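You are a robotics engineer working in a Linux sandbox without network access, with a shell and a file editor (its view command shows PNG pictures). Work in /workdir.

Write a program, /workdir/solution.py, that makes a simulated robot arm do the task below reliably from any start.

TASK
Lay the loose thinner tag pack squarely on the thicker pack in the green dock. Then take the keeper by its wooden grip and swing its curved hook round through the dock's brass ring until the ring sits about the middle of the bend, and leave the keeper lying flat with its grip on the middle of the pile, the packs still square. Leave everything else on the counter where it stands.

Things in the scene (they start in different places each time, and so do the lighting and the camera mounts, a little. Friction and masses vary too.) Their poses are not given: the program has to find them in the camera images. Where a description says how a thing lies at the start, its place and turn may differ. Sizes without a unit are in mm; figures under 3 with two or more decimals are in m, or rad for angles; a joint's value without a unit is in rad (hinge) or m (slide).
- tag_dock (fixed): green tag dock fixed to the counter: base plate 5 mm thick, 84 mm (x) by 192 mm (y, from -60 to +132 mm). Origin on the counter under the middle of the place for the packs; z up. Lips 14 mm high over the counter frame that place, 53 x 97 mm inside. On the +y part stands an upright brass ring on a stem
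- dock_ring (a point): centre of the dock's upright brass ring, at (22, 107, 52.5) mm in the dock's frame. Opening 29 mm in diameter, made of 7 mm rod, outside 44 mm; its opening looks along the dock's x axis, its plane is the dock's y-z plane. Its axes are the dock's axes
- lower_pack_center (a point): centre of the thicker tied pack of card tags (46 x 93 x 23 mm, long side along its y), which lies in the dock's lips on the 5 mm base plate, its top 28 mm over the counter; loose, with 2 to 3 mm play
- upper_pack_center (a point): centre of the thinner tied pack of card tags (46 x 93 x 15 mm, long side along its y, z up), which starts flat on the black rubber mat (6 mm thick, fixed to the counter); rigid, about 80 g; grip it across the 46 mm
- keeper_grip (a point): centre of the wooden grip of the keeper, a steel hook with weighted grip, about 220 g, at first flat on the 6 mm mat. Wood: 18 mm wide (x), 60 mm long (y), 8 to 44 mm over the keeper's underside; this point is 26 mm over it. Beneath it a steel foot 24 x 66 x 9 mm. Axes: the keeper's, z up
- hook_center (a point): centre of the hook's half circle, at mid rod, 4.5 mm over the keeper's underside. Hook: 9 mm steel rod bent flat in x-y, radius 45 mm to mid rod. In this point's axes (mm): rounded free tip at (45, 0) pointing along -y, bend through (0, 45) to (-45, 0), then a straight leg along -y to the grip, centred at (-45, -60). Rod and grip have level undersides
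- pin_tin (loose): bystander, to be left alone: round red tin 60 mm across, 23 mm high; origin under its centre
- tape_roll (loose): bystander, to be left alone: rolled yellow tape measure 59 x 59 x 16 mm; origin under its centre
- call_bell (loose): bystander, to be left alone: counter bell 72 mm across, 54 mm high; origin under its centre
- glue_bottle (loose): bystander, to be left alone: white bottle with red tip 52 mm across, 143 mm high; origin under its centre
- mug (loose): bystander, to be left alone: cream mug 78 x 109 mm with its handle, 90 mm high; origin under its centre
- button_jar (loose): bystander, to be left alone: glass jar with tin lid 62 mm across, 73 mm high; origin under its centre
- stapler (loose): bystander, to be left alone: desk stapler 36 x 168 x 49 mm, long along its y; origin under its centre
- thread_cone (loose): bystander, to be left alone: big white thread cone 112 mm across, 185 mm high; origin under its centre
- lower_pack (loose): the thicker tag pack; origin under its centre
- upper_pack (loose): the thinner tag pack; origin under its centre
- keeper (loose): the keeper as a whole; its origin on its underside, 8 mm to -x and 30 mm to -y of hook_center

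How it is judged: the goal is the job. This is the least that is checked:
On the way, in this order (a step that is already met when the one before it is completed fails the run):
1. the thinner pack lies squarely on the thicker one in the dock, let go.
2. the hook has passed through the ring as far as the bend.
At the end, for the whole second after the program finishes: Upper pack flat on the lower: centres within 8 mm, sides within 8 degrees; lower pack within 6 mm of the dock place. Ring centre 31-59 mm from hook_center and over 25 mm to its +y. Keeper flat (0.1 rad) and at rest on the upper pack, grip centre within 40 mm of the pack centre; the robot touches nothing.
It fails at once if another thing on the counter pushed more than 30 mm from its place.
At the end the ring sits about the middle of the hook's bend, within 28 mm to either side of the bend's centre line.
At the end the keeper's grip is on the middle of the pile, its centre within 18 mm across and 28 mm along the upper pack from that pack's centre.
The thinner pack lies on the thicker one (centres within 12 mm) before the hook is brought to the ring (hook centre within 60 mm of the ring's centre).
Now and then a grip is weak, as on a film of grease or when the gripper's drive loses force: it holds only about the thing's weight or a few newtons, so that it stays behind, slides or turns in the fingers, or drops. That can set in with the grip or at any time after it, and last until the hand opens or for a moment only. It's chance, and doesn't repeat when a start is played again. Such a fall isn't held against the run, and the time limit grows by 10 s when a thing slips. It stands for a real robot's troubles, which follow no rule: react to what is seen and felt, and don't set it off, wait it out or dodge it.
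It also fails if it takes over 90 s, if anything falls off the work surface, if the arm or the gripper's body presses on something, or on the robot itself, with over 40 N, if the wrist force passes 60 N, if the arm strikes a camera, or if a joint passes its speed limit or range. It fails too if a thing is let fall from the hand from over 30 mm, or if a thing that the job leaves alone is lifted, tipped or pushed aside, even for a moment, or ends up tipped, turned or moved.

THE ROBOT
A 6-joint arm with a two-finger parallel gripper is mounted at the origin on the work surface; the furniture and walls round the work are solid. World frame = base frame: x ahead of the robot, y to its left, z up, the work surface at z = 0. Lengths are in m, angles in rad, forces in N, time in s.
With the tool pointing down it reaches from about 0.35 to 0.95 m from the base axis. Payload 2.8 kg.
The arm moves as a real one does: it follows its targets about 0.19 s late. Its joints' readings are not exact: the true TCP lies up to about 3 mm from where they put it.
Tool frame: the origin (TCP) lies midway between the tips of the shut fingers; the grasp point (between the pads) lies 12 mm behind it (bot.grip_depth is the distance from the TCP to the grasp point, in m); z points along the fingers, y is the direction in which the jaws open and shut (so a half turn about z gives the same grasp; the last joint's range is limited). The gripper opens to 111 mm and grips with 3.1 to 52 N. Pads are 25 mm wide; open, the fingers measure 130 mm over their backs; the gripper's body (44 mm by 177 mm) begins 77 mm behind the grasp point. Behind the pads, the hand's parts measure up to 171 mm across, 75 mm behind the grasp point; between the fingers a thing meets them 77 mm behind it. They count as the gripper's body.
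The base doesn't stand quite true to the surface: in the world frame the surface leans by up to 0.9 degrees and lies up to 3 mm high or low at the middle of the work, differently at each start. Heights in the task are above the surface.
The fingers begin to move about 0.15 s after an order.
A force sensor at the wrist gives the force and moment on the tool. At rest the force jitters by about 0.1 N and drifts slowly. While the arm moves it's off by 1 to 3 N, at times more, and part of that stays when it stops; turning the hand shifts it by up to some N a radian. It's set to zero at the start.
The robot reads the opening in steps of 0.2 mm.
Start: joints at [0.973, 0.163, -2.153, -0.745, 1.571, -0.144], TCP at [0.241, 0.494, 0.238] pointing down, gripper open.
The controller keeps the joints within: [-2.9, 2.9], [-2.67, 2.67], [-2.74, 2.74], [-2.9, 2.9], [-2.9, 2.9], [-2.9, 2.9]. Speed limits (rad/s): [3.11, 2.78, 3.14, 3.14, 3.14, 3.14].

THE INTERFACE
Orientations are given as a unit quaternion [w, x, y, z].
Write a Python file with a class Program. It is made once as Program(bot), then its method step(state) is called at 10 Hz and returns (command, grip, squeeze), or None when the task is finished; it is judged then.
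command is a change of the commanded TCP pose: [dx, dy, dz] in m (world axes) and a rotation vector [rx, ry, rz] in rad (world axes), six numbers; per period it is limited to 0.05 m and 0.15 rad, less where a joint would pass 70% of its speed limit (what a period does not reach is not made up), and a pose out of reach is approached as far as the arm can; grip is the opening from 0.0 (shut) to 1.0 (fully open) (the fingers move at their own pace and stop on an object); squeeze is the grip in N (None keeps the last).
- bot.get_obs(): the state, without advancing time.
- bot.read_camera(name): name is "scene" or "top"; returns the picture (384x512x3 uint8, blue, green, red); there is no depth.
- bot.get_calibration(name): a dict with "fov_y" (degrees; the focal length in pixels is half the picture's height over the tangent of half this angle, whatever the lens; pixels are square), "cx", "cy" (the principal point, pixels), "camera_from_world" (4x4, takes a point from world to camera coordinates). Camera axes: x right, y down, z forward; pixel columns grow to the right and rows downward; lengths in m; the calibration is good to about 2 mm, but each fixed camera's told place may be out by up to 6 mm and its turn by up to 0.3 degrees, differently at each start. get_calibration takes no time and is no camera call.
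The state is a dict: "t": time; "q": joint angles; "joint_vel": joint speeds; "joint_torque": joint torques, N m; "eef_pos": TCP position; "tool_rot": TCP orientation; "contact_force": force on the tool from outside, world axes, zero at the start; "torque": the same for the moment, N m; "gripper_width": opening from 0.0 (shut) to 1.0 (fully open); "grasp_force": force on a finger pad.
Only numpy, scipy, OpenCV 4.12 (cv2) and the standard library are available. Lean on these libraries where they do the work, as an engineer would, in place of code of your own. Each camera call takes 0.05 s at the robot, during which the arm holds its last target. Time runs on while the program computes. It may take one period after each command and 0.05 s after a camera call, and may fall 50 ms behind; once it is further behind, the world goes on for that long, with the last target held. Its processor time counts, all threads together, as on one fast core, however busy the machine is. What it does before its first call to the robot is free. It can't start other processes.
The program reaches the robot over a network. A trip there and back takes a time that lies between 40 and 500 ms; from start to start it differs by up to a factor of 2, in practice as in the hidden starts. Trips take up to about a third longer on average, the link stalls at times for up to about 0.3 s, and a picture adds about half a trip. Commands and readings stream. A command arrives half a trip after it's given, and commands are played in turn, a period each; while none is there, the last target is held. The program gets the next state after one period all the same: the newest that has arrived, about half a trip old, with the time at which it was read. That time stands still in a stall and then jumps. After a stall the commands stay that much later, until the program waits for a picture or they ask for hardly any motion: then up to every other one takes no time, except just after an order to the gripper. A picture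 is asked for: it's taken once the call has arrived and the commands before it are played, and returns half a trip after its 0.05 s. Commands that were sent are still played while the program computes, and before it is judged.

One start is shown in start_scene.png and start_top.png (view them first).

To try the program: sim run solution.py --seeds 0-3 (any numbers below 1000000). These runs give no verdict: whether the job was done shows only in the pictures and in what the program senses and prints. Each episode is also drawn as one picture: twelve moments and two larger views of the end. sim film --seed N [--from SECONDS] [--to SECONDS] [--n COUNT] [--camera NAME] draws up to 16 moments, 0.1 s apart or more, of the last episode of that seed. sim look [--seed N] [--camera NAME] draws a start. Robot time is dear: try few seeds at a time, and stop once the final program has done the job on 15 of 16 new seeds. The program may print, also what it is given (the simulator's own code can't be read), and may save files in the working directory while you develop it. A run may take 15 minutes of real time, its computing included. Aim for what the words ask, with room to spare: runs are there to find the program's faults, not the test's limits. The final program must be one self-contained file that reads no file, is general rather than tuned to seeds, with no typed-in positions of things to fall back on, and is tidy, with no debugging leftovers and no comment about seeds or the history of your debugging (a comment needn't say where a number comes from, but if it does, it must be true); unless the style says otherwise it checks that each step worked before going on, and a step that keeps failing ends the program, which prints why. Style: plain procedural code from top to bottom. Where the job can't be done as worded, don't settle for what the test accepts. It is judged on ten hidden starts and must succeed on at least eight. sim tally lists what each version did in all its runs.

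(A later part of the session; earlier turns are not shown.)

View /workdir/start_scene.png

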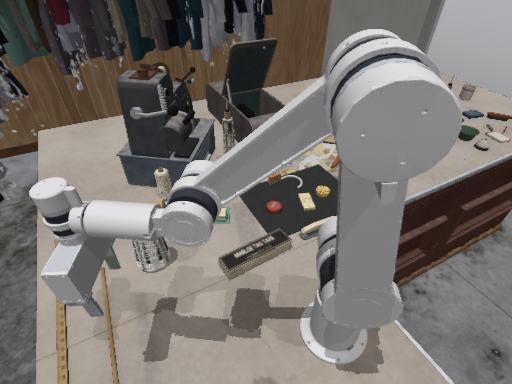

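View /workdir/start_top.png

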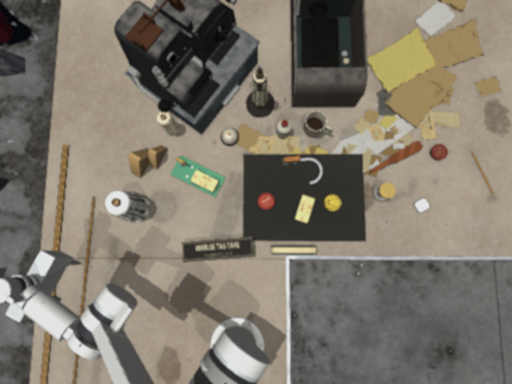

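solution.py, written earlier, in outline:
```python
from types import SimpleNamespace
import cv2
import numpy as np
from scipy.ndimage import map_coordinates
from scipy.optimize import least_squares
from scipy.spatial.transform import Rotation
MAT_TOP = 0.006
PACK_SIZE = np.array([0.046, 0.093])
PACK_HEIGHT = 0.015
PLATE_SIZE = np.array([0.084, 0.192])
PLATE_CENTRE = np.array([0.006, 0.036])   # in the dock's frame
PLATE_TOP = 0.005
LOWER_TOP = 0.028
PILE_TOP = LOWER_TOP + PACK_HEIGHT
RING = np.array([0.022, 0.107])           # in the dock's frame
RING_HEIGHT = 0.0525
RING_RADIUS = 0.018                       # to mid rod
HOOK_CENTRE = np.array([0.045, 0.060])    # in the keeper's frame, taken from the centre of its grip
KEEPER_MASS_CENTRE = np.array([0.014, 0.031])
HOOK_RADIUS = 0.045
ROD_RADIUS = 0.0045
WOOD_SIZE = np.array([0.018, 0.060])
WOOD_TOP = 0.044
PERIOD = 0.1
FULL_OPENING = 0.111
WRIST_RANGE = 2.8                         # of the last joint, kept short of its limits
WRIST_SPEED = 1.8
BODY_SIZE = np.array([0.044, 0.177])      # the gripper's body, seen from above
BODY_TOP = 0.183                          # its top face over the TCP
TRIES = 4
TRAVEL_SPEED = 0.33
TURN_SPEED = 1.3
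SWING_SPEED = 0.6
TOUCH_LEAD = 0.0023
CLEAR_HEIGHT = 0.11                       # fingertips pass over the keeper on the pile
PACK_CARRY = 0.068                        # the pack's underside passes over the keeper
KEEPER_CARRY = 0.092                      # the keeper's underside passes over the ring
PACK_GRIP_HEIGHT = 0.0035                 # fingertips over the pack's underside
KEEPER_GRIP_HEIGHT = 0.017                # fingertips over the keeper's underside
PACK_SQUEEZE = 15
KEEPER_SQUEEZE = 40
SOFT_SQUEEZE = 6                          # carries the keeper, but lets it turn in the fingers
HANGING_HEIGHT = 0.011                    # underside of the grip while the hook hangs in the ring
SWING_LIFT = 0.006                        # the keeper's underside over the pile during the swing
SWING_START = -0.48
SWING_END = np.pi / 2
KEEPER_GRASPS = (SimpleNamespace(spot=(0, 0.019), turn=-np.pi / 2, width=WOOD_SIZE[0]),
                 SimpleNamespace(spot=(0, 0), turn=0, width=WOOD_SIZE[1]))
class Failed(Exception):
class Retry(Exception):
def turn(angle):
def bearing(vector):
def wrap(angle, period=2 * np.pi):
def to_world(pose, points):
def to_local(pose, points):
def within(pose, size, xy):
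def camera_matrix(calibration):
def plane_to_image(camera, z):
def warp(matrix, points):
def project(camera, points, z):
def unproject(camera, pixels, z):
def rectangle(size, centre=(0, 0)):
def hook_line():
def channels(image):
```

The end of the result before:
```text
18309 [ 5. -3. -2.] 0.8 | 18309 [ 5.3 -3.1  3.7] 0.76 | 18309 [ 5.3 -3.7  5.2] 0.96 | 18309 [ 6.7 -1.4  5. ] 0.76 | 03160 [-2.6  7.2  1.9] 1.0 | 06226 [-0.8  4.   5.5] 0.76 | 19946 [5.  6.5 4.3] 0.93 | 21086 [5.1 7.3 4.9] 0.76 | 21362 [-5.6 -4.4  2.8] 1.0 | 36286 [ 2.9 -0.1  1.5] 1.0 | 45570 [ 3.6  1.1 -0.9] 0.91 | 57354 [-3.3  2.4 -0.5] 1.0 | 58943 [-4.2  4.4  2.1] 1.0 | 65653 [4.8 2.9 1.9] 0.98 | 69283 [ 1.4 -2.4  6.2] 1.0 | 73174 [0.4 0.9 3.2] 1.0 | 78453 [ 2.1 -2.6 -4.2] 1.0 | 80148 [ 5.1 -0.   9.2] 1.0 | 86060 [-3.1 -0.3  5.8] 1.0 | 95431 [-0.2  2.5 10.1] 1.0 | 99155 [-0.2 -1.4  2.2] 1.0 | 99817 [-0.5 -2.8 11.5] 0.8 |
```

```bash
cd /workdir; cat > t8.py <<'E'
import sys,pickle,glob
from solution import *
np.set_printoptions(precision=1,suppress=True,linewidth=200,floatmode='fixed')
items=[('18309',i) for i in (1,2,3,4)]+[(f[3:8],1) for f in sorted(glob.glob('d/r*.pkl')) if '18309' not in f]
pts,nr=rectangle(BODY_SIZE)
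for tag,i in items:
    log,pics,ct,cs=pickle.load(open(f'd/r{tag}.pkl','rb')); P=camera_matrix(ct)
    n,im,st=pics[i]; p=read_pose(st); h=st['eef_pos'][2]+BODY_TOP; b,g,r=channels(im)
    c=np.abs(pts[:,1])>.045; q,s=fit_outline(b,P,(pts[c],nr[c]),h,p,.018)
    o=[]
    for ch in (b,2*b-r):
        steps=np.arange(-.006,.0061,.00025); S=contrast(ch,P,(pts[c],nr[c]),h,q,steps,False)
        w=np.clip(S-.8*S.max(1)[:,None],0,None); e=w@steps/(w.sum(1)+1e-9)
        o.append(np.array([1e3*np.median(e[nr[c]@n>.5]) for n in ((1,0),(-1,0),(0,1),(0,-1))]))
    c2=c&(nr[:,0]>-.5); q2,s2=fit_outline(b,P,(pts[c2],nr[c2]),h,p,.018)
    print(tag,(q-p)[:2]*1e3,round(s,2),*o,(q2-p)[:2]*1e3,round(s2,2))
E
python3 t8.py
```

```text
18309 [ 5.8 -3.4] 0.61 [ 2.4 -0.1  2.6  0.5] [ 2.2 -0.4  2.6  0.5] [ 5.3 -3.1] 0.76
18309 [ 5.7 -3.3] 0.5 [ 2.6 -0.1  2.6  0.4] [ 2.5 -0.3  2.6  0.3] [ 6.3 -1.3] 0.74
18309 [ 6.8 -4.4] 0.65 [1.6 0.9 2.9 2.9] [1.4 0.7 2.9 3.0] [ 5.4 -3.7] 0.95
18309 [ 7.1 -4.1] 0.5 [1.4 1.2 2.4 0.5] [1.3 1.0 2.3 0.5] [ 6.7 -1.5] 0.74
03160 [-2.6  7.1] 1.0 [1.2 1.1 1.0 1.1] [1.0 1.0 0.8 0.8] [-2.5  7.1] 1.0
06226 [-3.4  8.5] 1.0 [1.0 1.0 0.2 0.5] [1.0 1.1 0.5 0.6] [1.4 9.8] 0.74
19946 [6.0 5.5] 1.0 [1.6 1.8 1.8 1.7] [1.7 1.8 1.9 1.7] [5.0 6.6] 0.88
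21086 [6.1 5.3] 1.0 [1.4 1.4 1.2 1.3] [1.4 1.3 1.2 1.1] [5.1 7.1] 0.74
21362 [-5.9 -4.2] 1.0 [1.4 1.3 1.1 1.2] [1.5 1.3 1.1 1.2] [-5.8 -4.3] 1.0
36286 [ 2.8 -0.2] 1.0 [1.0 1.0 0.9 0.8] [1.0 1.0 1.1 0.7] [ 3.0 -0.3] 1.0
45570 [5.4 1.1] 1.0 [1.4 1.4 1.8 1.8] [1.5 1.3 1.8 1.7] [4.1 2.3] 0.9
57354 [-3.9  2.6] 1.0 [1.3 1.4 1.0 0.9] [1.6 1.4 1.1 0.9] [-3.6  2.4] 1.0
58943 [-4.6  4.4] 1.0 [1.4 1.3 0.8 1.0] [1.5 1.4 1.1 1.0] [-4.3  4.3] 1.0
65653 [6.4 1.8] 1.0 [1.4 1.4 2.1 2.0] [1.1 1.3 2.0 1.9] [5.0 2.5] 1.0
69283 [ 2.5 -3.0] 1.0 [1.8 1.7 1.9 2.0] [1.8 1.8 1.9 2.0] [ 1.4 -2.4] 1.0
73174 [0.6 0.8] 1.0 [1.2 1.1 1.3 1.4] [1.2 1.0 1.4 1.4] [0.4 0.8] 1.0
78453 [ 2.2 -2.7] 1.0 [1.2 1.1 1.1 1.1] [1.0 0.9 1.1 1.0] [ 2.2 -2.7] 1.0
80148 [ 5.0 -0.0] 1.0 [1.4 1.4 1.3 1.3] [1.3 1.4 1.2 1.2] [ 5.1 -0.1] 1.0
86060 [-3.3 -0.3] 1.0 [1.1 1.0 0.7 0.7] [0.9 0.9 0.8 0.6] [-2.9 -0.4] 1.0
95431 [-0.5  2.6] 1.0 [1.3 1.3 0.7 1.0] [1.1 1.2 0.8 0.8] [-0.1  2.4] 1.0
99155 [-0.2 -1.5] 1.0 [1.7 1.7 1.9 1.7] [1.7 1.7 2.0 1.7] [-0.2 -1.5] 1.0
99817 [ 0.9 -4.2] 0.95 [1.1 1.0 1.6 1.7] [1.2 0.7 1.6 1.6] [-0.6 -2.8] 0.79
```

```bash
cd /workdir && cat -n solution.py
```

```bash
cd /workdir && cat hand.py; echo ------; cat t8.py; echo -----; cat dev.py; ls d | wc -l; sim tally
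```

```text
     1	"""Lay the thin tag pack on the thick one, then swing the keeper's hook through the dock's ring.
     2	
     3	Lengths are in m. A pose is (x, y, yaw). Heights of things are over the counter.
     4	"""
     5	from types import SimpleNamespace
     6	
     7	import cv2
     8	import numpy as np
     9	from scipy.ndimage import map_coordinates
    10	from scipy.optimize import least_squares
    11	from scipy.spatial.transform import Rotation
    12	
    13	# The things
    14	MAT_TOP = 0.006
    15	PACK_SIZE = np.array([0.046, 0.093])
    16	PACK_HEIGHT = 0.015
    17	PLATE_SIZE = np.array([0.084, 0.192])
    18	PLATE_CENTRE = np.array([0.006, 0.036])   # in the dock's frame
    19	PLATE_TOP = 0.005
    20	LOWER_TOP = 0.028
    21	PILE_TOP = LOWER_TOP + PACK_HEIGHT
    22	RING = np.array([0.022, 0.107])           # in the dock's frame
    23	RING_HEIGHT = 0.0525
    24	RING_RADIUS = 0.018                       # to mid rod
    25	HOOK_CENTRE = np.array([0.045, 0.060])    # in the keeper's frame, taken from the centre of its grip
    26	KEEPER_MASS_CENTRE = np.array([0.014, 0.031])
    27	HOOK_RADIUS = 0.045
    28	ROD_RADIUS = 0.0045
    29	WOOD_SIZE = np.array([0.018, 0.060])
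    30	WOOD_TOP = 0.044
    31	
    32	# The robot
    33	PERIOD = 0.1
    34	FULL_OPENING = 0.111
    35	WRIST_RANGE = 2.8                         # of the last joint, kept short of its limits
    36	WRIST_SPEED = 1.8
    37	BODY_SIZE = np.array([0.044, 0.177])      # the gripper's body, seen from above
    38	BODY_TOP = 0.183                          # its top face over the TCP
    39	
    40	# The way of working
    41	TRIES = 4
    42	TRAVEL_SPEED = 0.33
    43	TURN_SPEED = 1.3
    44	SWING_SPEED = 0.6
    45	TOUCH_LEAD = 0.0023
    46	CLEAR_HEIGHT = 0.11                       # fingertips pass over the keeper on the pile
    47	PACK_CARRY = 0.068                        # the pack's underside passes over the keeper
    48	KEEPER_CARRY = 0.092                      # the keeper's underside passes over the ring
    49	PACK_GRIP_HEIGHT = 0.0035                 # fingertips over the pack's underside
    50	KEEPER_GRIP_HEIGHT = 0.017                # fingertips over the keeper's underside
    51	PACK_SQUEEZE = 15
    52	KEEPER_SQUEEZE = 40
    53	SOFT_SQUEEZE = 6                          # carries the keeper, but lets it turn in the fingers
    54	HANGING_HEIGHT = 0.011                    # underside of the grip while the hook hangs in the ring
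    55	SWING_LIFT = 0.006                        # the keeper's underside over the pile during the swing
    56	# The swing is measured by the ring's angle on the bend: 0 at the hook's tip, pi / 2 in the middle.
    57	SWING_START = -0.48
    58	SWING_END = np.pi / 2
    59	# Across the wood near the centre of mass, or end to end where the last joint cannot reach that.
    60	KEEPER_GRASPS = (SimpleNamespace(spot=(0, 0.019), turn=-np.pi / 2, width=WOOD_SIZE[0]),
    61	                 SimpleNamespace(spot=(0, 0), turn=0, width=WOOD_SIZE[1]))
    62	
    63	
    64	class Failed(Exception):
    65	    """The job cannot go on."""
    66	
    67	
    68	class Retry(Exception):
    69	    """A step went wrong in a way that another try may mend."""
    70	
    71	
    72	# ---------------------------------------------------------------- geometry
    73	
    74	def turn(angle):
    75	    c, s = np.cos(angle), np.sin(angle)
    76	    return np.array([[c, -s], [s, c]])
    77	
    78	
    79	def bearing(vector):
    80	    return np.arctan2(vector[1], vector[0])
    81	
    82	
    83	def wrap(angle, period=2 * np.pi):
    84	    return (angle + period / 2) % period - period / 2
    85	
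    86	
    87	def to_world(pose, points):
    88	    return np.asarray(points) @ turn(pose[2]).T + pose[:2]
    89	
    90	
    91	def to_local(pose, points):
    92	    return (np.asarray(points) - pose[:2]) @ turn(pose[2])
    93	
    94	
    95	def within(pose, size, xy):
    96	    return np.all(np.abs(to_local(pose, xy)) < size / 2)
    97	
    98	
    99	def camera_matrix(calibration):
   100	    focal = 192 / np.tan(np.radians(calibration["fov_y"]) / 2)
   101	    lens = np.array([[focal, 0, calibration["cx"]], [0, focal, calibration["cy"]], [0, 0, 1]])
   102	    return lens @ np.asarray(calibration["camera_from_world"])[:3]
   103	
   104	
   105	def plane_to_image(camera, z):
   106	    return np.c_[camera[:, :2], camera[:, 2] * z + camera[:, 3]]
   107	
   108	
   109	def warp(matrix, points):
   110	    points = np.asarray(points, float)
   111	    return cv2.perspectiveTransform(points.reshape(-1, 1, 2), matrix).reshape(points.shape)
   112	
   113	
   114	def project(camera, points, z):
   115	    return warp(plane_to_image(camera, z), points)
   116	
   117	
   118	def unproject(camera, pixels, z):
   119	    return warp(np.linalg.inv(plane_to_image(camera, z)), pixels)
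   120	
   121	
   122	def rectangle(size, centre=(0, 0)):
   123	    """Points round a rectangle and their outward normals."""
   124	    points, normals = [], []
   125	    for normal in np.array([(1, 0), (-1, 0), (0, 1), (0, -1)], float):
   126	        side = np.abs(normal[::-1]) @ size
   127	        for s in np.linspace(0.006 - side / 2, side / 2 - 0.006, int(side / 0.004)):
   128	            points.append(centre + normal * size / 2 + s * normal[::-1])
   129	            normals.append(normal)
   130	    return np.array(points), np.array(normals)
   131	
   132	
   133	def hook_line():
   134	    """Points along the middle of the keeper's rod and their normals."""
   135	    angles = np.linspace(0.05, np.pi, 36)
   136	    normals = np.c_[np.cos(angles), np.sin(angles)]
   137	    leg = np.c_[np.zeros(4), np.linspace(0.056, 0.044, 4)]
   138	    return np.r_[HOOK_CENTRE + HOOK_RADIUS * normals, leg], np.r_[normals, [(-1, 0)] * 4]
   139	
   140	
   141	# ------------------------------------------------------------- image tools
   142	
   143	def channels(image):
   144	    return cv2.split(image.astype(np.float32))
   145	
   146	
   147	def sample(channel, pixels):
   148	    return map_coordinates(channel, [pixels[..., 1], pixels[..., 0]], order=1, mode="nearest")
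   149	
   150	
   151	def counter_gains(image):
   152	    """Colour gains that give the counter, which fills most of the picture's middle, a standard tone."""
   153	    pixels = image[100:270, 90:410].reshape(-1, 3)
   154	    return np.array([138, 152, 166]) / np.median(pixels[pixels.max(1) > 100], axis=0)
   155	
   156	
   157	def balanced(image, gains):
   158	    return np.uint8(np.clip(image * gains, 0, 255))
   159	
   160	
   161	def colour_mask(image, hue, saturation, value):
   162	    return cv2.inRange(cv2.cvtColor(image, cv2.COLOR_BGR2HSV), *zip(hue, saturation, value)) > 0
   163	
   164	
   165	def card_mask(image):
   166	    blue, green, red = channels(image)
   167	    return (green > 70) & (blue < 0.84 * green) & (blue > 0.54 * green) & (np.abs(red - green) < 0.17 * green)
   168	
   169	
   170	def opened(mask, size):
   171	    return cv2.morphologyEx(np.uint8(mask), cv2.MORPH_OPEN, np.ones((size, size))) > 0
   172	
   173	
   174	def blobs(mask, least):
   175	    """The pixel lists of the connected patches in a mask, largest first."""
   176	    count, labels, stats, _ = cv2.connectedComponentsWithStats(np.uint8(mask))
   177	    order = 1 + np.argsort(-stats[1:count, cv2.CC_STAT_AREA])
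   178	    return [np.argwhere(labels == k)[:, ::-1] for k in order if stats[k, cv2.CC_STAT_AREA] >= least]
   179	
   180	
   181	def hull_mask(image, pixels):
   182	    hull = cv2.convexHull(np.int32(np.round(pixels)))
   183	    return cv2.fillConvexPoly(np.zeros(image.shape[:2], np.uint8), hull, 1) > 0
   184	
   185	
   186	def box_round(camera, pixels, z):
   187	    """Pose (y along the long side) and size of the smallest rectangle round a patch."""
   188	    centre, (a, b), angle = cv2.minAreaRect(np.float32(unproject(camera, pixels, z)))
   189	    return np.r_[centre, np.radians(angle) + (np.pi / 2 if a > b else 0)], np.sort([a, b])
   190	
   191	
   192	def contrast(channel, camera, outline, z, pose, steps, ridge):
   193	    """Strength of a falling edge, or of a bright line, at `steps` along each normal."""
   194	    points, normals = outline
   195	
   196	    def at(shift):
   197	        spots = points[:, None] + normals[:, None] * (steps + shift)[None, :, None]
   198	        return sample(channel, project(camera, to_world(pose, spots), z))
   199	
   200	    if ridge:
   201	        sides = np.array([at(-0.008), at(0.008)])
   202	        return at(0) - 0.25 * sides.min(0) - 0.75 * sides.max(0)
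   203	    return at(-0.003) - at(0.003)
   204	
   205	
   206	def fit_outline(channel, camera, outline, z, pose, reach=0.008, ridge=False):
   207	    """Pull an outline at height z onto the picture. Returns its pose and the share of it that fits."""
   208	    points, normals = outline
   209	    swell = 0.0                               # blur makes bright things look a little larger
   210	    most_swell = 0.0 if ridge else 0.003
   211	    for span, loss in ((reach, "soft_l1"), (0.005, "cauchy"), (0.004, "cauchy")):
   212	        steps = swell + np.arange(-span, span + 1e-6, 0.0005)
   213	        strength = contrast(channel, camera, outline, z, pose, steps, ridge)
   214	        seen = strength.max(1) > 10
   215	        if seen.sum() < 10:
   216	            return pose, 0.0
   217	        weights = np.clip(strength - 0.8 * strength.max(1, keepdims=True), 0, None)[seen]
   218	        found = to_world(pose, points[seen] + normals[seen] * (weights @ steps / weights.sum(1))[:, None])
   219	
   220	        def misses_mm(p):
   221	            outward = ((to_local(p, found) - points[seen]) * normals[seen]).sum(1)
   222	            return 1000 * (outward - np.clip(p[3], -most_swell, most_swell))
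   223	
   224	        fit = least_squares(misses_mm, np.r_[pose, swell], loss=loss, x_scale=(1, 1, 20, 1), ftol=1e-4)
   225	        pose, swell = fit.x[:3], np.clip(fit.x[3], -most_swell, most_swell)
   226	    return pose, np.sum(np.abs(fit.fun) < 2) / len(points)
   227	
   228	
   229	def best_shift(channel, pixels, reach):
   230	    """The shift, in pixels, that lays a curve best on the channel's thin bright lines."""
   231	    lines = cv2.morphologyEx(channel, cv2.MORPH_TOPHAT, np.ones((5, 5)))
   232	    lines = cv2.GaussianBlur(np.minimum(lines, 0.05), (0, 0), 0.7)
   233	    steps = np.arange(-reach, reach + 0.01, 0.25)
   234	    shifts = np.dstack(np.meshgrid(steps, steps)).reshape(-1, 2)
   235	    return shifts[sample(lines, pixels + shifts[:, None]).sum(1).argmax()]
   236	
   237	
   238	# ---------------------------------------------------------- finding things
   239	
   240	def find_mat(image, camera):
   241	    """Pose and size of the mat: the largest dark patch within the arm's reach and ahead of its base."""
   242	    for pixels in blobs(opened(image.max(2) < 100, 5), 3000):
   243	        xy = unproject(camera, pixels.mean(0), MAT_TOP)
   244	        if xy[0] > 0.3 and np.hypot(*xy) < 0.8:
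   245	            for axis in (0, 1):               # trim off dark things that border on it
   246	                counts = np.bincount(pixels[:, axis])
   247	                full = np.flatnonzero(counts > 0.5 * counts.max())
   248	                pixels = pixels[(pixels[:, axis] >= full[0]) & (pixels[:, axis] <= full[-1])]
   249	            return box_round(camera, pixels, MAT_TOP)
   250	    raise Failed("the mat is not in view")
   251	
   252	
   253	def fit_pack(image, camera, pose, top):
   254	    return fit_outline(channels(image)[2], camera, rectangle(PACK_SIZE), top - 0.003, pose)
   255	
   256	
   257	def find_dock(image, camera):
   258	    """Poses of the dock and of the thicker pack in it."""
   259	    blue, green, red = channels(image)
   260	    greenness = 400 * (green - red) / (blue + green + red + 30)
   261	    for pixels in blobs(colour_mask(image, (55, 95), (55, 255), (40, 255)), 200):
   262	        box, size = box_round(camera, pixels, PLATE_TOP)
   263	        cards = np.argwhere(card_mask(image) & hull_mask(image, pixels))[:, ::-1]
   264	        if np.abs(size - PLATE_SIZE).max() > 0.03 or len(cards) < 100:
   265	            continue
   266	        if to_local(box, unproject(camera, cards.mean(0), LOWER_TOP))[1] > 0:
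   267	            box[2] += np.pi
   268	        dock, share = fit_outline(greenness, camera, rectangle(PLATE_SIZE, PLATE_CENTRE), PLATE_TOP,
   269	                                  np.r_[to_world(box, -PLATE_CENTRE), wrap(box[2])])
   270	        if share > 0.6:
   271	            lower, share = fit_pack(image, camera, dock, LOWER_TOP)
   272	            return dock, lower if share > 0.5 else dock
   273	    raise Failed("the dock is not in view")
   274	
   275	
   276	def support_height(cell, xy, stack_top):
   277	    """Height of what carries a thing whose centre of mass is at xy."""
   278	    if within(cell.lower, PACK_SIZE, xy):
   279	        return stack_top
   280	    return MAT_TOP if within(cell.mat, cell.mat_size, xy) else 0.0
   281	
   282	
   283	def cover_card(cell, image, xy, z=PILE_TOP):
   284	    """Pose of the pack-sized rectangle near xy that best covers card, above all card not of the thicker pack."""
   285	    step, half, kernel_half = 0.0015, 72, 40
   286	    raster = np.array([[step, 0, xy[0] - half * step], [0, step, xy[1] - half * step], [0, 0, 1]])
   287	
   288	    def card(picture):
   289	        return card_mask(cv2.warpPerspective(picture, plane_to_image(cell.camera, z) @ raster, (2 * half,) * 2,
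   290	                                             flags=cv2.INTER_CUBIC | cv2.WARP_INVERSE_MAP))
   291	
   292	    grid = np.dstack(np.meshgrid(*[np.arange(2 * half)] * 2))
   293	    in_dock = np.all(np.abs(to_local(cell.lower, warp(raster, grid))) < PACK_SIZE / 2 + 0.012, axis=2)
   294	    worth = np.float32(np.where(card(image), np.where(card(cell.first_image) & in_dock, 0.3, 1), -1))
   295	    around = (grid[:2 * kernel_half + 1, :2 * kernel_half + 1] - kernel_half) * step
   296	    best = (-np.inf, None)
   297	    for yaw in cell.lower[2] + np.radians(np.arange(-90, 90, 3)):
   298	        inside = (PACK_SIZE / 2 + 0.003 - np.abs(around @ turn(yaw))).min(2)
   299	        scores = cv2.matchTemplate(worth, np.float32(np.clip(0.5 + inside / 0.004, 0, 1)), cv2.TM_CCORR)
   300	        _, score, _, corner = cv2.minMaxLoc(scores)
   301	        if score > best[0]:
   302	            best = (score, np.r_[warp(raster, np.add(corner, kernel_half)), yaw])
   303	    return best[1]
   304	
   305	
   306	def find_pack(cell, image):
   307	    """Pose of the thinner pack. If no card lies anywhere else, it is looked for on the thicker one."""
   308	    for pixels in blobs(opened(card_mask(image) & cell.area & ~cell.old_card, 3), 100):
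   309	        xy = unproject(cell.camera, pixels.mean(0), MAT_TOP + PACK_HEIGHT)
   310	        if within(cell.lower, PACK_SIZE + 0.07, xy):
< truncated lines 311-558 >
...n(cell.mat, cell.mat_size - 0.03, xy)
   559	    felt_here = on_mat and "mat" in cell.touches and np.linalg.norm(cell.touches["mat"][:2] - xy) < 0.06
   560	    arm.opening = PACK_SIZE[0] + 0.02
   561	    yield from move(arm, xy, yaw=nearest_yaw(arm, xy, pack[2] + np.pi / 2, np.pi))
   562	    yield from move(arm, z=floor + 0.045)
   563	    if support != LOWER_TOP and not felt_here:
   564	        by_dock = within(cell.dock, PLATE_SIZE + 0.09, xy - turn(cell.dock[2]) @ PLATE_CENTRE)
   565	        highest = counter_height(cell, xy) + (LOWER_TOP if by_dock and not on_mat else MAT_TOP)
   566	        yield from move(arm, z=highest + 0.008, speed=0.07)
   567	        floor = yield from touch_down(arm, floor - 0.012)
   568	        if floor is None:
   569	            raise Retry("nothing was felt beside the pack")
   570	        if on_mat:
   571	            cell.touches["mat"] = np.r_[xy, floor - MAT_TOP]
   572	    yield from move(arm, z=floor + PACK_GRIP_HEIGHT, speed=0.05)
   573	    yield from settle(arm, 0.0015)
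   574	    yield from grasp(arm, PACK_SIZE[0], PACK_SQUEEZE)
   575	    return arm.state["eef_pos"][2] - floor
   576	
   577	
   578	def lay_pack(arm, cell, grip_height):
   579	    xy = cell.lower[:2]
   580	    rest = counter_height(cell, xy) + LOWER_TOP + grip_height
   581	    yield from move(arm, z=PACK_CARRY + grip_height, speed=0.2)
   582	    yield from move(arm, xy, yaw=nearest_yaw(arm, xy, cell.lower[2] + np.pi / 2, np.pi))
   583	    yield from move(arm, z=rest + 0.008, speed=0.07)
   584	    touch = yield from touch_down(arm, rest - 0.012)
   585	    if touch is not None:
   586	        cell.touches.setdefault("dock", np.r_[xy, touch - grip_height - LOWER_TOP])
   587	    yield from release(arm)
   588	
   589	
   590	def lies_square(cell, pack, most_shift=0.005, most_turn=0.07):
   591	    shift, twist = np.linalg.norm(pack[:2] - cell.lower[:2]), abs(wrap(pack[2] - cell.lower[2], np.pi))
   592	    return shift < most_shift and twist < most_turn
   593	
   594	
   595	def stack_packs(arm, cell):
   596	    pack = find_pack(cell, cell.image)
   597	    for _ in range(TRIES):
   598	        try:
   599	            grip_height = yield from take_pack(arm, cell, pack)
   600	            yield from lay_pack(arm, cell, grip_height)
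   601	            image = yield from look_at_dock(arm, cell)
   602	            if lies_square(cell, cover_card(cell, image, cell.lower[:2])):
   603	                return
   604	            raise Retry("the pack does not lie square")
   605	        except Retry as reason:
   606	            print("Laying the pack:", reason)
   607	        yield from look_at_all(arm, cell)
   608	        pack = find_pack(cell, cell.image)
   609	        if lies_square(cell, pack):
   610	            return
   611	    raise Failed("the thinner pack could not be laid squarely on the thicker one")
   612	
   613	
   614	def feel_pile(arm, cell):
   615	    """Find the pile's height with bare fingertips: the pack may have slid in the fingers on its way."""
   616	    xy = cell.lower[:2]
   617	    top = counter_height(cell, xy) + PILE_TOP
   618	    arm.opening = 0.01
   619	    yield from move(arm, xy, yaw=nearest_yaw(arm, xy, cell.lower[2] + np.pi / 2, np.pi))
   620	    yield from move(arm, z=top + (0.004 if "dock" in cell.touches else 0.008), speed=0.09)
   621	    touch = yield from touch_down(arm, top - 0.015)
   622	    yield from move(arm, z=CLEAR_HEIGHT)
   623	    if touch is None:
   624	        raise Failed("the top of the pile was not felt")
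   625	    cell.touches["dock"] = np.r_[xy, touch - PILE_TOP]
   626	
   627	
   628	def keeper_at(dock, angle):
   629	    """The keeper's pose with the ring at `angle` on the bend.
   630	
   631	    The rod ends up slightly askew in the ring, which brings the grip over the middle of the pile.
   632	    The ring tends to come out a little inside the rod's centre line, so it is aimed a little outside.
   633	    """
   634	    skew = np.interp(angle, (SWING_START, SWING_END), (-0.1, 0.2))
   635	    yaw = dock[2] + np.pi / 2 - angle + skew
   636	    in_ring = HOOK_CENTRE + (0, 0.002) + HOOK_RADIUS * np.array([np.cos(angle), np.sin(angle)])
   637	    return np.r_[to_world(dock, RING) - turn(yaw) @ in_ring, yaw]
   638	
   639	
   640	def ring_on_bend(cell, keeper):
   641	    """The ring's angle on the bend and its distance from the middle of the rod."""
   642	    ring = to_local(keeper, to_world(cell.dock, RING)) - HOOK_CENTRE
   643	    return bearing(ring), abs(np.linalg.norm(ring) - HOOK_RADIUS)
   644	
   645	
   646	def hand_at(cell, hold, angle):
   647	    pose = keeper_at(cell.dock, angle)
   648	    return to_world(pose, hold.spot), pose[2] + hold.turn
   649	
   650	
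   651	def pauses(arm, cell, hold, start, end):
   652	    """Angles to rest at: a joint that reverses lags until the arm rests, so just after each turning point."""
   653	    angles = np.linspace(start, end, 100)
   654	    spots = [hand_at(cell, hold, angle)[0] for angle in angles]
   655	    headings = np.sign(np.diff([(base_angle(arm, xy), np.hypot(*xy)) for xy in spots], axis=0))
   656	    turning = angles[1:-1][np.any(headings[1:] != headings[:-1], axis=1)]
   657	    stops = np.r_[start, turning] + np.sign(end - start) * 0.14
   658	    return [*stops[(end - stops) * np.sign(end - start) > 0.1], end]
   659	
   660	
   661	def swing(arm, cell, hold, end, most_force=np.inf):
   662	    """Turn the held keeper about its hook's centre from hold.angle to `end`, and come to rest."""
   663	    start, free = hold.angle, arm.state["contact_force"]
   664	    for f in progress(abs(end - start) / SWING_SPEED):
   665	        hold.angle = start + f * (end - start)
   666	        cell.hooked = hold.angle > 0.1
   667	        xy, yaw = hand_at(cell, hold, hold.angle)
   668	        yield from send(arm, np.r_[xy, arm.pos[2]], yaw)
   669	        if np.linalg.norm(arm.state["contact_force"] - free) > most_force:
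   670	            raise Retry("the hook met resistance")
   671	    yield from settle(arm, 0.0015)
   672	
   673	
   674	def take_keeper(arm, cell):
   675	    """Grasp the keeper and return how it is held. One that hangs aslant in the ring is felt for."""
   676	    keeper, underside = find_keeper(cell, cell.image)
   677	    angle, miss = ring_on_bend(cell, keeper)
   678	    cell.hooked = cell.hooked and angle > 0 and miss < 0.016
   679	    hanging = cell.hooked and underside != PILE_TOP
   680	    for way in KEEPER_GRASPS:
   681	        spot = (0, 0) if hanging else way.spot
   682	        xy = to_world(keeper, spot)
   683	        yaw = nearest_yaw(arm, xy, keeper[2] + way.turn, 2 * np.pi)
   684	        if yaw is not None:
   685	            break
   686	    floor = counter_height(cell, xy) + (HANGING_HEIGHT if hanging else underside)
   687	    arm.opening = way.width + 0.024
   688	    yield from move(arm, xy, yaw=yaw)
   689	    yield from move(arm, z=floor + 0.06)
   690	    if hanging:
   691	        yield from move(arm, z=floor + 0.037, speed=0.08)
   692	        touch = yield from touch_down(arm, floor + KEEPER_GRIP_HEIGHT + 0.002)
   693	        if touch is not None:
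   694	            yield from move(arm, z=touch + 0.004)
   695	    else:
   696	        yield from move(arm, z=floor + KEEPER_GRIP_HEIGHT, speed=0.08)
   697	    yield from settle(arm)
   698	    yield from grasp(arm, way.width, KEEPER_SQUEEZE)
   699	    height = arm.state["eef_pos"][2] - floor
   700	    return SimpleNamespace(spot=spot, turn=way.turn, height=height, hanging=hanging,
   701	                           angle=angle if cell.hooked else SWING_START,
   702	                           on_pile=counter_height(cell, cell.dock[:2]) + PILE_TOP + height)
   703	
   704	
   705	def put_keeper_back(arm, cell, hold):
   706	    """Draw the hook out of the ring and lay the keeper where it first lay, letting it level in the fingers."""
   707	    if hold.angle > SWING_START + 0.2:
   708	        yield from swing(arm, cell, hold, SWING_START)
   709	    xy = to_world(cell.keeper_place, hold.spot)
   710	    base = base_angle(arm, xy)
   711	    yaw = base + np.clip(wrap(cell.keeper_place[2] + hold.turn - base), -WRIST_RANGE, WRIST_RANGE)
   712	    on_mat = counter_height(cell, xy) + MAT_TOP + hold.height
   713	    yield from move(arm, z=KEEPER_CARRY + hold.height + 0.02, speed=0.15)
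   714	    yield from move(arm, xy, yaw=yaw)
   715	    yield from move(arm, z=on_mat + 0.045, speed=0.15)
   716	    arm.squeeze = SOFT_SQUEEZE
   717	    yield from move(arm, z=on_mat, speed=0.05)
   718	    yield from settle(arm, 0.005)
   719	
   720	
   721	def check_hook(arm, cell, hold, underside):
   722	    image = yield from look(arm, "scene")
   723	    camera = camera_matrix(arm.bot.get_calibration("scene"))
   724	    error = hook_error(image, camera, cell.dock, keeper_at(cell.dock, hold.angle), underside)
   725	    if np.linalg.norm(error) > 2.2:
   726	        raise Retry("the keeper has shifted in the fingers")
   727	
   728	
   729	def bring_to_ring(arm, cell, hold):
   730	    """Carry the keeper to where its tip is just short of the ring, and see that it is still held true."""
   731	    xy, yaw = hand_at(cell, hold, SWING_START)
   732	    yield from move(arm, z=hold.on_pile + KEEPER_CARRY - PILE_TOP, speed=0.15)
   733	    yield from move(arm, xy, yaw=yaw)
   734	    yield from wait(arm, 2)
   735	    yield from check_hook(arm, cell, hold, KEEPER_CARRY)
   736	    yield from move(arm, z=hold.on_pile + SWING_LIFT, speed=0.07)
   737	    yield from settle(arm)
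   738	
   739	
   740	def raise_in_ring(arm, cell, hold):
   741	    """Bring a keeper whose hook is in the ring already back onto the path of the swing."""
   742	    ring = to_world(cell.dock, RING)
   743	    xy, yaw = hand_at(cell, hold, hold.angle)
   744	    if hold.hanging:                           # let the ring guide it, and keep it clear of the pile
   745	        arm.squeeze = SOFT_SQUEEZE
   746	        yield from pivot(arm, ring, 0.18, rise=0.006)
   747	    yield from move(arm, z=hold.on_pile + SWING_LIFT + (HANGING_HEIGHT if hold.hanging else 0), speed=0.04)
   748	    yield from pivot(arm, ring, yaw - arm.yaw)
   749	    yield from move(arm, xy, speed=0.03)
   750	    yield from settle(arm)
   751	
   752	
   753	def thread_keeper(arm, cell):
   754	    hold = yield from take_keeper(arm, cell)
   755	    try:
   756	        if cell.hooked:
   757	            yield from raise_in_ring(arm, cell, hold)
   758	        else:
   759	            yield from bring_to_ring(arm, cell, hold)
   760	        for stop in pauses(arm, cell, hold, hold.angle, SWING_END):
   761	            yield from swing(arm, cell, hold, stop, most_force=12 if hold.hanging else 8)
   762	            if hold.angle < -0.25:
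   763	                yield from check_hook(arm, cell, hold, PILE_TOP + SWING_LIFT)
   764	    except Retry:
   765	        if arm.holding:
   766	            yield from put_keeper_back(arm, cell, hold)
   767	        raise
   768	    yield from touch_down(arm, hold.on_pile - 0.01)
   769	    yield from release(arm)
   770	
   771	
   772	def mend_pile(arm, cell):
   773	    """Lay the thinner pack again if a slipping keeper has knocked it, first taking the keeper out of the way."""
   774	    if lies_square(cell, find_pack(cell, cell.image), 0.006, 0.1):
   775	        return
   776	    print("The thinner pack has been knocked askew.")
   777	    keeper, _ = find_keeper(cell, cell.image)
   778	    if any(within(cell.lower, PACK_SIZE + 0.05, xy) for xy in to_world(keeper, np.r_[hook_line()[0], [(0, 0)]])):
   779	        hold = yield from take_keeper(arm, cell)
   780	        if cell.hooked:
   781	            yield from raise_in_ring(arm, cell, hold)
   782	        yield from put_keeper_back(arm, cell, hold)
   783	        yield from look_at_all(arm, cell)
   784	    yield from stack_packs(arm, cell)
   785	
   786	
   787	def keeper_fault(cell, image):
   788	    """What is wrong with the way the keeper lies, or None."""
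   789	    keeper, _ = find_keeper(cell, image)
   790	    angle, miss = ring_on_bend(cell, keeper)
   791	    across, along = np.abs(to_local(cell.lower, keeper[:2]))
   792	    if abs(angle - SWING_END) > 0.35 or miss > 0.011:
   793	        return "the ring is not about the middle of the bend"
   794	    if across > 0.01 or along > 0.016:
   795	        return "the grip is not on the middle of the pile"
   796	    return None
   797	
   798	
   799	def hook_keeper(arm, cell):
   800	    """Returns the picture that shows the keeper in place."""
   801	    for attempt in range(TRIES):
   802	        try:
   803	            if attempt:
   804	                yield from look_at_all(arm, cell)
   805	                if cell.hooked and not keeper_fault(cell, cell.image):
   806	                    return cell.image
   807	                yield from mend_pile(arm, cell)
   808	            yield from thread_keeper(arm, cell)
   809	            image = yield from look_at_dock(arm, cell)
   810	            fault = keeper_fault(cell, image)
   811	            if fault:
   812	                raise Retry(fault)
   813	            return image
   814	        except Retry as reason:
   815	            print("Hooking the keeper:", reason)
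   816	    raise Failed("the keeper could not be hooked through the ring")
   817	
   818	
   819	def job(arm):
   820	    try:
   821	        cell = yield from survey(arm)
   822	        if within(cell.lower, PACK_SIZE, find_pack(cell, cell.image)[:2]):
   823	            raise Failed("the thinner pack is not in view")
   824	        cell.keeper_place, _ = find_keeper(cell, cell.image)
   825	        yield from stack_packs(arm, cell)
   826	        yield from feel_pile(arm, cell)
   827	        image = yield from hook_keeper(arm, cell)
   828	        if not lies_square(cell, cover_card(cell, image, cell.lower[:2]), 0.007, 0.12):
   829	            raise Failed("the keeper is in place, but the packs are no longer square")
   830	        print("Done.")
   831	    except (Failed, Retry) as reason:
   832	        print("Stopped:", reason)
   833	
   834	
   835	class Program:
   836	    def __init__(self, bot):
   837	        state = bot.get_obs()
   838	        home = np.array(state["eef_pos"], float)
   839	        yaw = read_pose(state)[2]
   840	        self.arm = SimpleNamespace(bot=bot, state=state, pos=home, yaw=yaw, home=home, home_yaw=yaw,
   841	                                   opening=FULL_OPENING, squeeze=PACK_SQUEEZE, holding=None,
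   842	                                   side_offset=(home[:2] @ turn(state["q"][0]))[1])
   843	        self.commands = job(self.arm)
   844	
   845	    def step(self, state):
   846	        self.arm.state = state
   847	        command = next(self.commands, None)
   848	        if command is None:
   849	            return None
   850	        return command, self.arm.opening / FULL_OPENING, self.arm.squeeze
```

```text
import sys,pickle,glob
from solution import *
np.set_printoptions(precision=1,suppress=True,linewidth=200)
T=[]
items=[('18309',i) for i in (1,2,3,4)]+[(f[3:8],1) for f in sorted(glob.glob('d/r*.pkl')) if '18309' not in f]
for tag,i in items:
    log,pics,ct,cs=pickle.load(open(f'd/r{tag}.pkl','rb')); P=camera_matrix(ct)
    n,im,st=pics[i]
    p=read_pose(st); h=st['eef_pos'][2]; q,s=find_hand(im,P,p,h); print(tag,(q-p)*1e3,round(s,2),end=' | ')
    u=project(P,p[:2],h+BODY_TOP).round().astype(int)-40
    z=cv2.resize(im[u[1]:u[1]+80,u[0]:u[0]+80],None,fx=4,fy=4,interpolation=cv2.INTER_CUBIC)
    for x in (project(P,to_world(q,rectangle(BODY_SIZE)[0]),h+BODY_TOP)-u+.5)*4-.5: cv2.circle(z,x.round().astype(int),0,(0,0,255))
    T.append(z)
T=T[:24]
while len(T)%6: T.append(0*T[0])
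cv2.imwrite('m1.png',np.vstack([np.hstack(T[i:i+6]) for i in range(0,len(T),6)]))
------
import sys,pickle,glob
from solution import *
np.set_printoptions(precision=1,suppress=True,linewidth=200,floatmode='fixed')
items=[('18309',i) for i in (1,2,3,4)]+[(f[3:8],1) for f in sorted(glob.glob('d/r*.pkl')) if '18309' not in f]
pts,nr=rectangle(BODY_SIZE)
for tag,i in items:
    log,pics,ct,cs=pickle.load(open(f'd/r{tag}.pkl','rb')); P=camera_matrix(ct)
    n,im,st=pics[i]; p=read_pose(st); h=st['eef_pos'][2]+BODY_TOP; b,g,r=channels(im)
    c=np.abs(pts[:,1])>.045; q,s=fit_outline(b,P,(pts[c],nr[c]),h,p,.018)
    o=[]
    for ch in (b,2*b-r):
        steps=np.arange(-.006,.0061,.00025); S=contrast(ch,P,(pts[c],nr[c]),h,q,steps,False)
        w=np.clip(S-.8*S.max(1)[:,None],0,None); e=w@steps/(w.sum(1)+1e-9)
        o.append(np.array([1e3*np.median(e[nr[c]@n>.5]) for n in ((1,0),(-1,0),(0,1),(0,-1))]))
    c2=c&(nr[:,0]>-.5); q2,s2=fit_outline(b,P,(pts[c2],nr[c2]),h,p,.018)
    print(tag,(q-p)[:2]*1e3,round(s,2),*o,(q2-p)[:2]*1e3,round(s2,2))
-----
import sys,pickle,numpy as np
sys.path.insert(0,'/workdir')
import solution as S
np.set_printoptions(precision=4,suppress=True,linewidth=200)
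_kf,_ls,_he=S.keeper_fault,S.lies_square,S.hook_error
def kf(cell,im):
    k,_=S.find_keeper(cell,im); print('final grip',(S.to_local(cell.lower,k[:2])*1e3).round(1),'ring',((S.to_local(k,S.to_world(cell.dock,S.RING))-S.HOOK_CENTRE)*1e3).round(1)); return _kf(cell,im)
def ls(cell,p,*a):
    print('pile',(S.to_local(cell.lower,p[:2])*1e3).round(1),round(np.degrees(S.wrap(p[2]-cell.lower[2],np.pi)))); return _ls(cell,p,*a)
def he(*a):
    e=_he(*a); print('hook',e); return e
S.keeper_fault,S.lies_square,S.hook_error=kf,ls,he
class Bot:
    def __init__(s,b): s.b=b; s.pics=[]; s.grip_depth=b.grip_depth
    def get_obs(s): return s.b.get_obs()
    def get_calibration(s,n): return s.b.get_calibration(n)
    def read_camera(s,n):
        im=s.b.read_camera(n); s.pics.append((n,im,s.b.get_obs())); return im
class Program:
    def __init__(s,bot): s.bot=Bot(bot); s.p=S.Program(s.bot); s.log=[]
    n=0; kind=None; fired=False
    def fault(s,st,r):
        import json,os
        if r is None: return r
        if s.kind and len(s.kind)>3 and s.fired and not s.p.arm.holding and s.p.arm.pos[2]>.2: return None
        if s.kind is None:
            tag='%05d'%(abs(s.bot.get_calibration('top')['camera_from_world'][0,3])*1e8%1e5)
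            s.kind=json.load(open('/workdir/faults.json')).get(tag,'') if os.path.exists('/workdir/faults.json') else ''
        a=s.p.arm; cell=s.p.commands.gi_frame.f_locals.get('cell')
        if s.kind and s.kind[0]=='tilt':
            ax=np.r_[-np.sin(a.yaw),np.cos(a.yaw),0]; c=np.array(r[0]); d=s.kind[2]/3
            if not s.fired and s.n<3 and abs(a.opening-.042)<1e-4 and a.pos[2]<.08: c[3:]+=d*ax; s.n+=1
            elif s.n>0 and a.holding and a.pos[2]>.07: c[3:]-=d*ax; s.n-=1; s.fired=True
            return c,r[1],r[2]
        if s.kind and not s.fired and a.holding:
            pack=abs(a.holding-.046)<1e-4; d=np.linalg.norm(a.pos[:2]-cell.lower[:2]); what,mode,x=s.kind[:3]
            rel=S.wrap(a.yaw-cell.dock[2]+(np.pi/2 if a.holding<.03 else 0))
            if (what=='pack' and pack and d<x) or (what=='keeper' and not pack and d<x) or (what=='swing' and not pack and cell.hooked and rel<x):
                s.fired=True; s.n=1 if mode=='blip' else 5; s.w=a.holding; print('FAULT',s.kind,st['t'])
        if s.n>0:
            s.n-=1
            if s.kind[1]=='blip': return (r[0],(s.w+.0015)/.111,r[2])
            return (r[0],(s.w+.012)/.111,r[2]) if s.kind[1]=='drop' else (r[0],r[1],3.1)
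        return r
    def step(s,st):
        a=s.p.arm; r=None
        try:
            r=s.fault(st,s.p.step(st)); s.log.append(dict(st,cmd=a.pos.copy(),yaw=a.yaw,op=a.opening,hold=a.holding))
        finally:
            if r is None or len(s.log)%100==0:
                ct=s.bot.get_calibration('top'); tag='%05d'%(abs(ct['camera_from_world'][0,3])*1e8%1e5); r is None and print('log',tag)
                pickle.dump((s.log,s.bot.pics,ct,s.bot.get_calibration('scene')),open(f'/workdir/d/r{tag}.pkl','wb'))
        return r
32
version 1, probe.py: 2 runs, on seeds 0-1; peak wrist force 0 N, highest fall 0 mm, largest shift of a thing to be left alone 0 mm
version 2, probe.py: 10 runs, on seeds 2-11; peak wrist force 0 N, highest fall 0 mm, largest shift of a thing to be left alone 0 mm
version 3, exp1.py: 1 runs, on seeds 0; peak wrist force 41 N, highest fall 0 mm, largest shift of a thing to be left alone 0 mm
version 4, dev.py: 6 runs, on seeds 0-4; peak wrist force 40 N, highest fall 0 mm, largest shift of a thing to be left alone 0 mm
version 5, dev.py: 4 runs, on seeds 1-4; peak wrist force 43 N, highest fall 61 mm, largest shift of a thing to be left alone 0 mm
version 6, dev.py: 4 runs, on seeds 1-4; peak wrist force 47 N, highest fall 19 mm, largest shift of a thing to be left alone 0 mm
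version 7, dev.py: 3 runs, on seeds 1-3; peak wrist force 37 N, highest fall 76 mm, largest shift of a thing to be left alone 0 mm
version 8, dev.py: 2 runs, on seeds 2-3; peak wrist force 64 N, highest fall 4 mm, largest shift of a thing to be left alone 0 mm
version 9, dev.py: 13 runs, on seeds 0-2,20-27; peak wrist force 36 N, highest fall 11 mm, largest shift of a thing to be left alone 0 mm
version 10, dev.py: 6 runs, on seeds 29,35,40,45,47,49; peak wrist force 36 N, highest fall 0 mm, largest shift of a thing to be left alone 0 mm
The program as it stands hasn't run.
```

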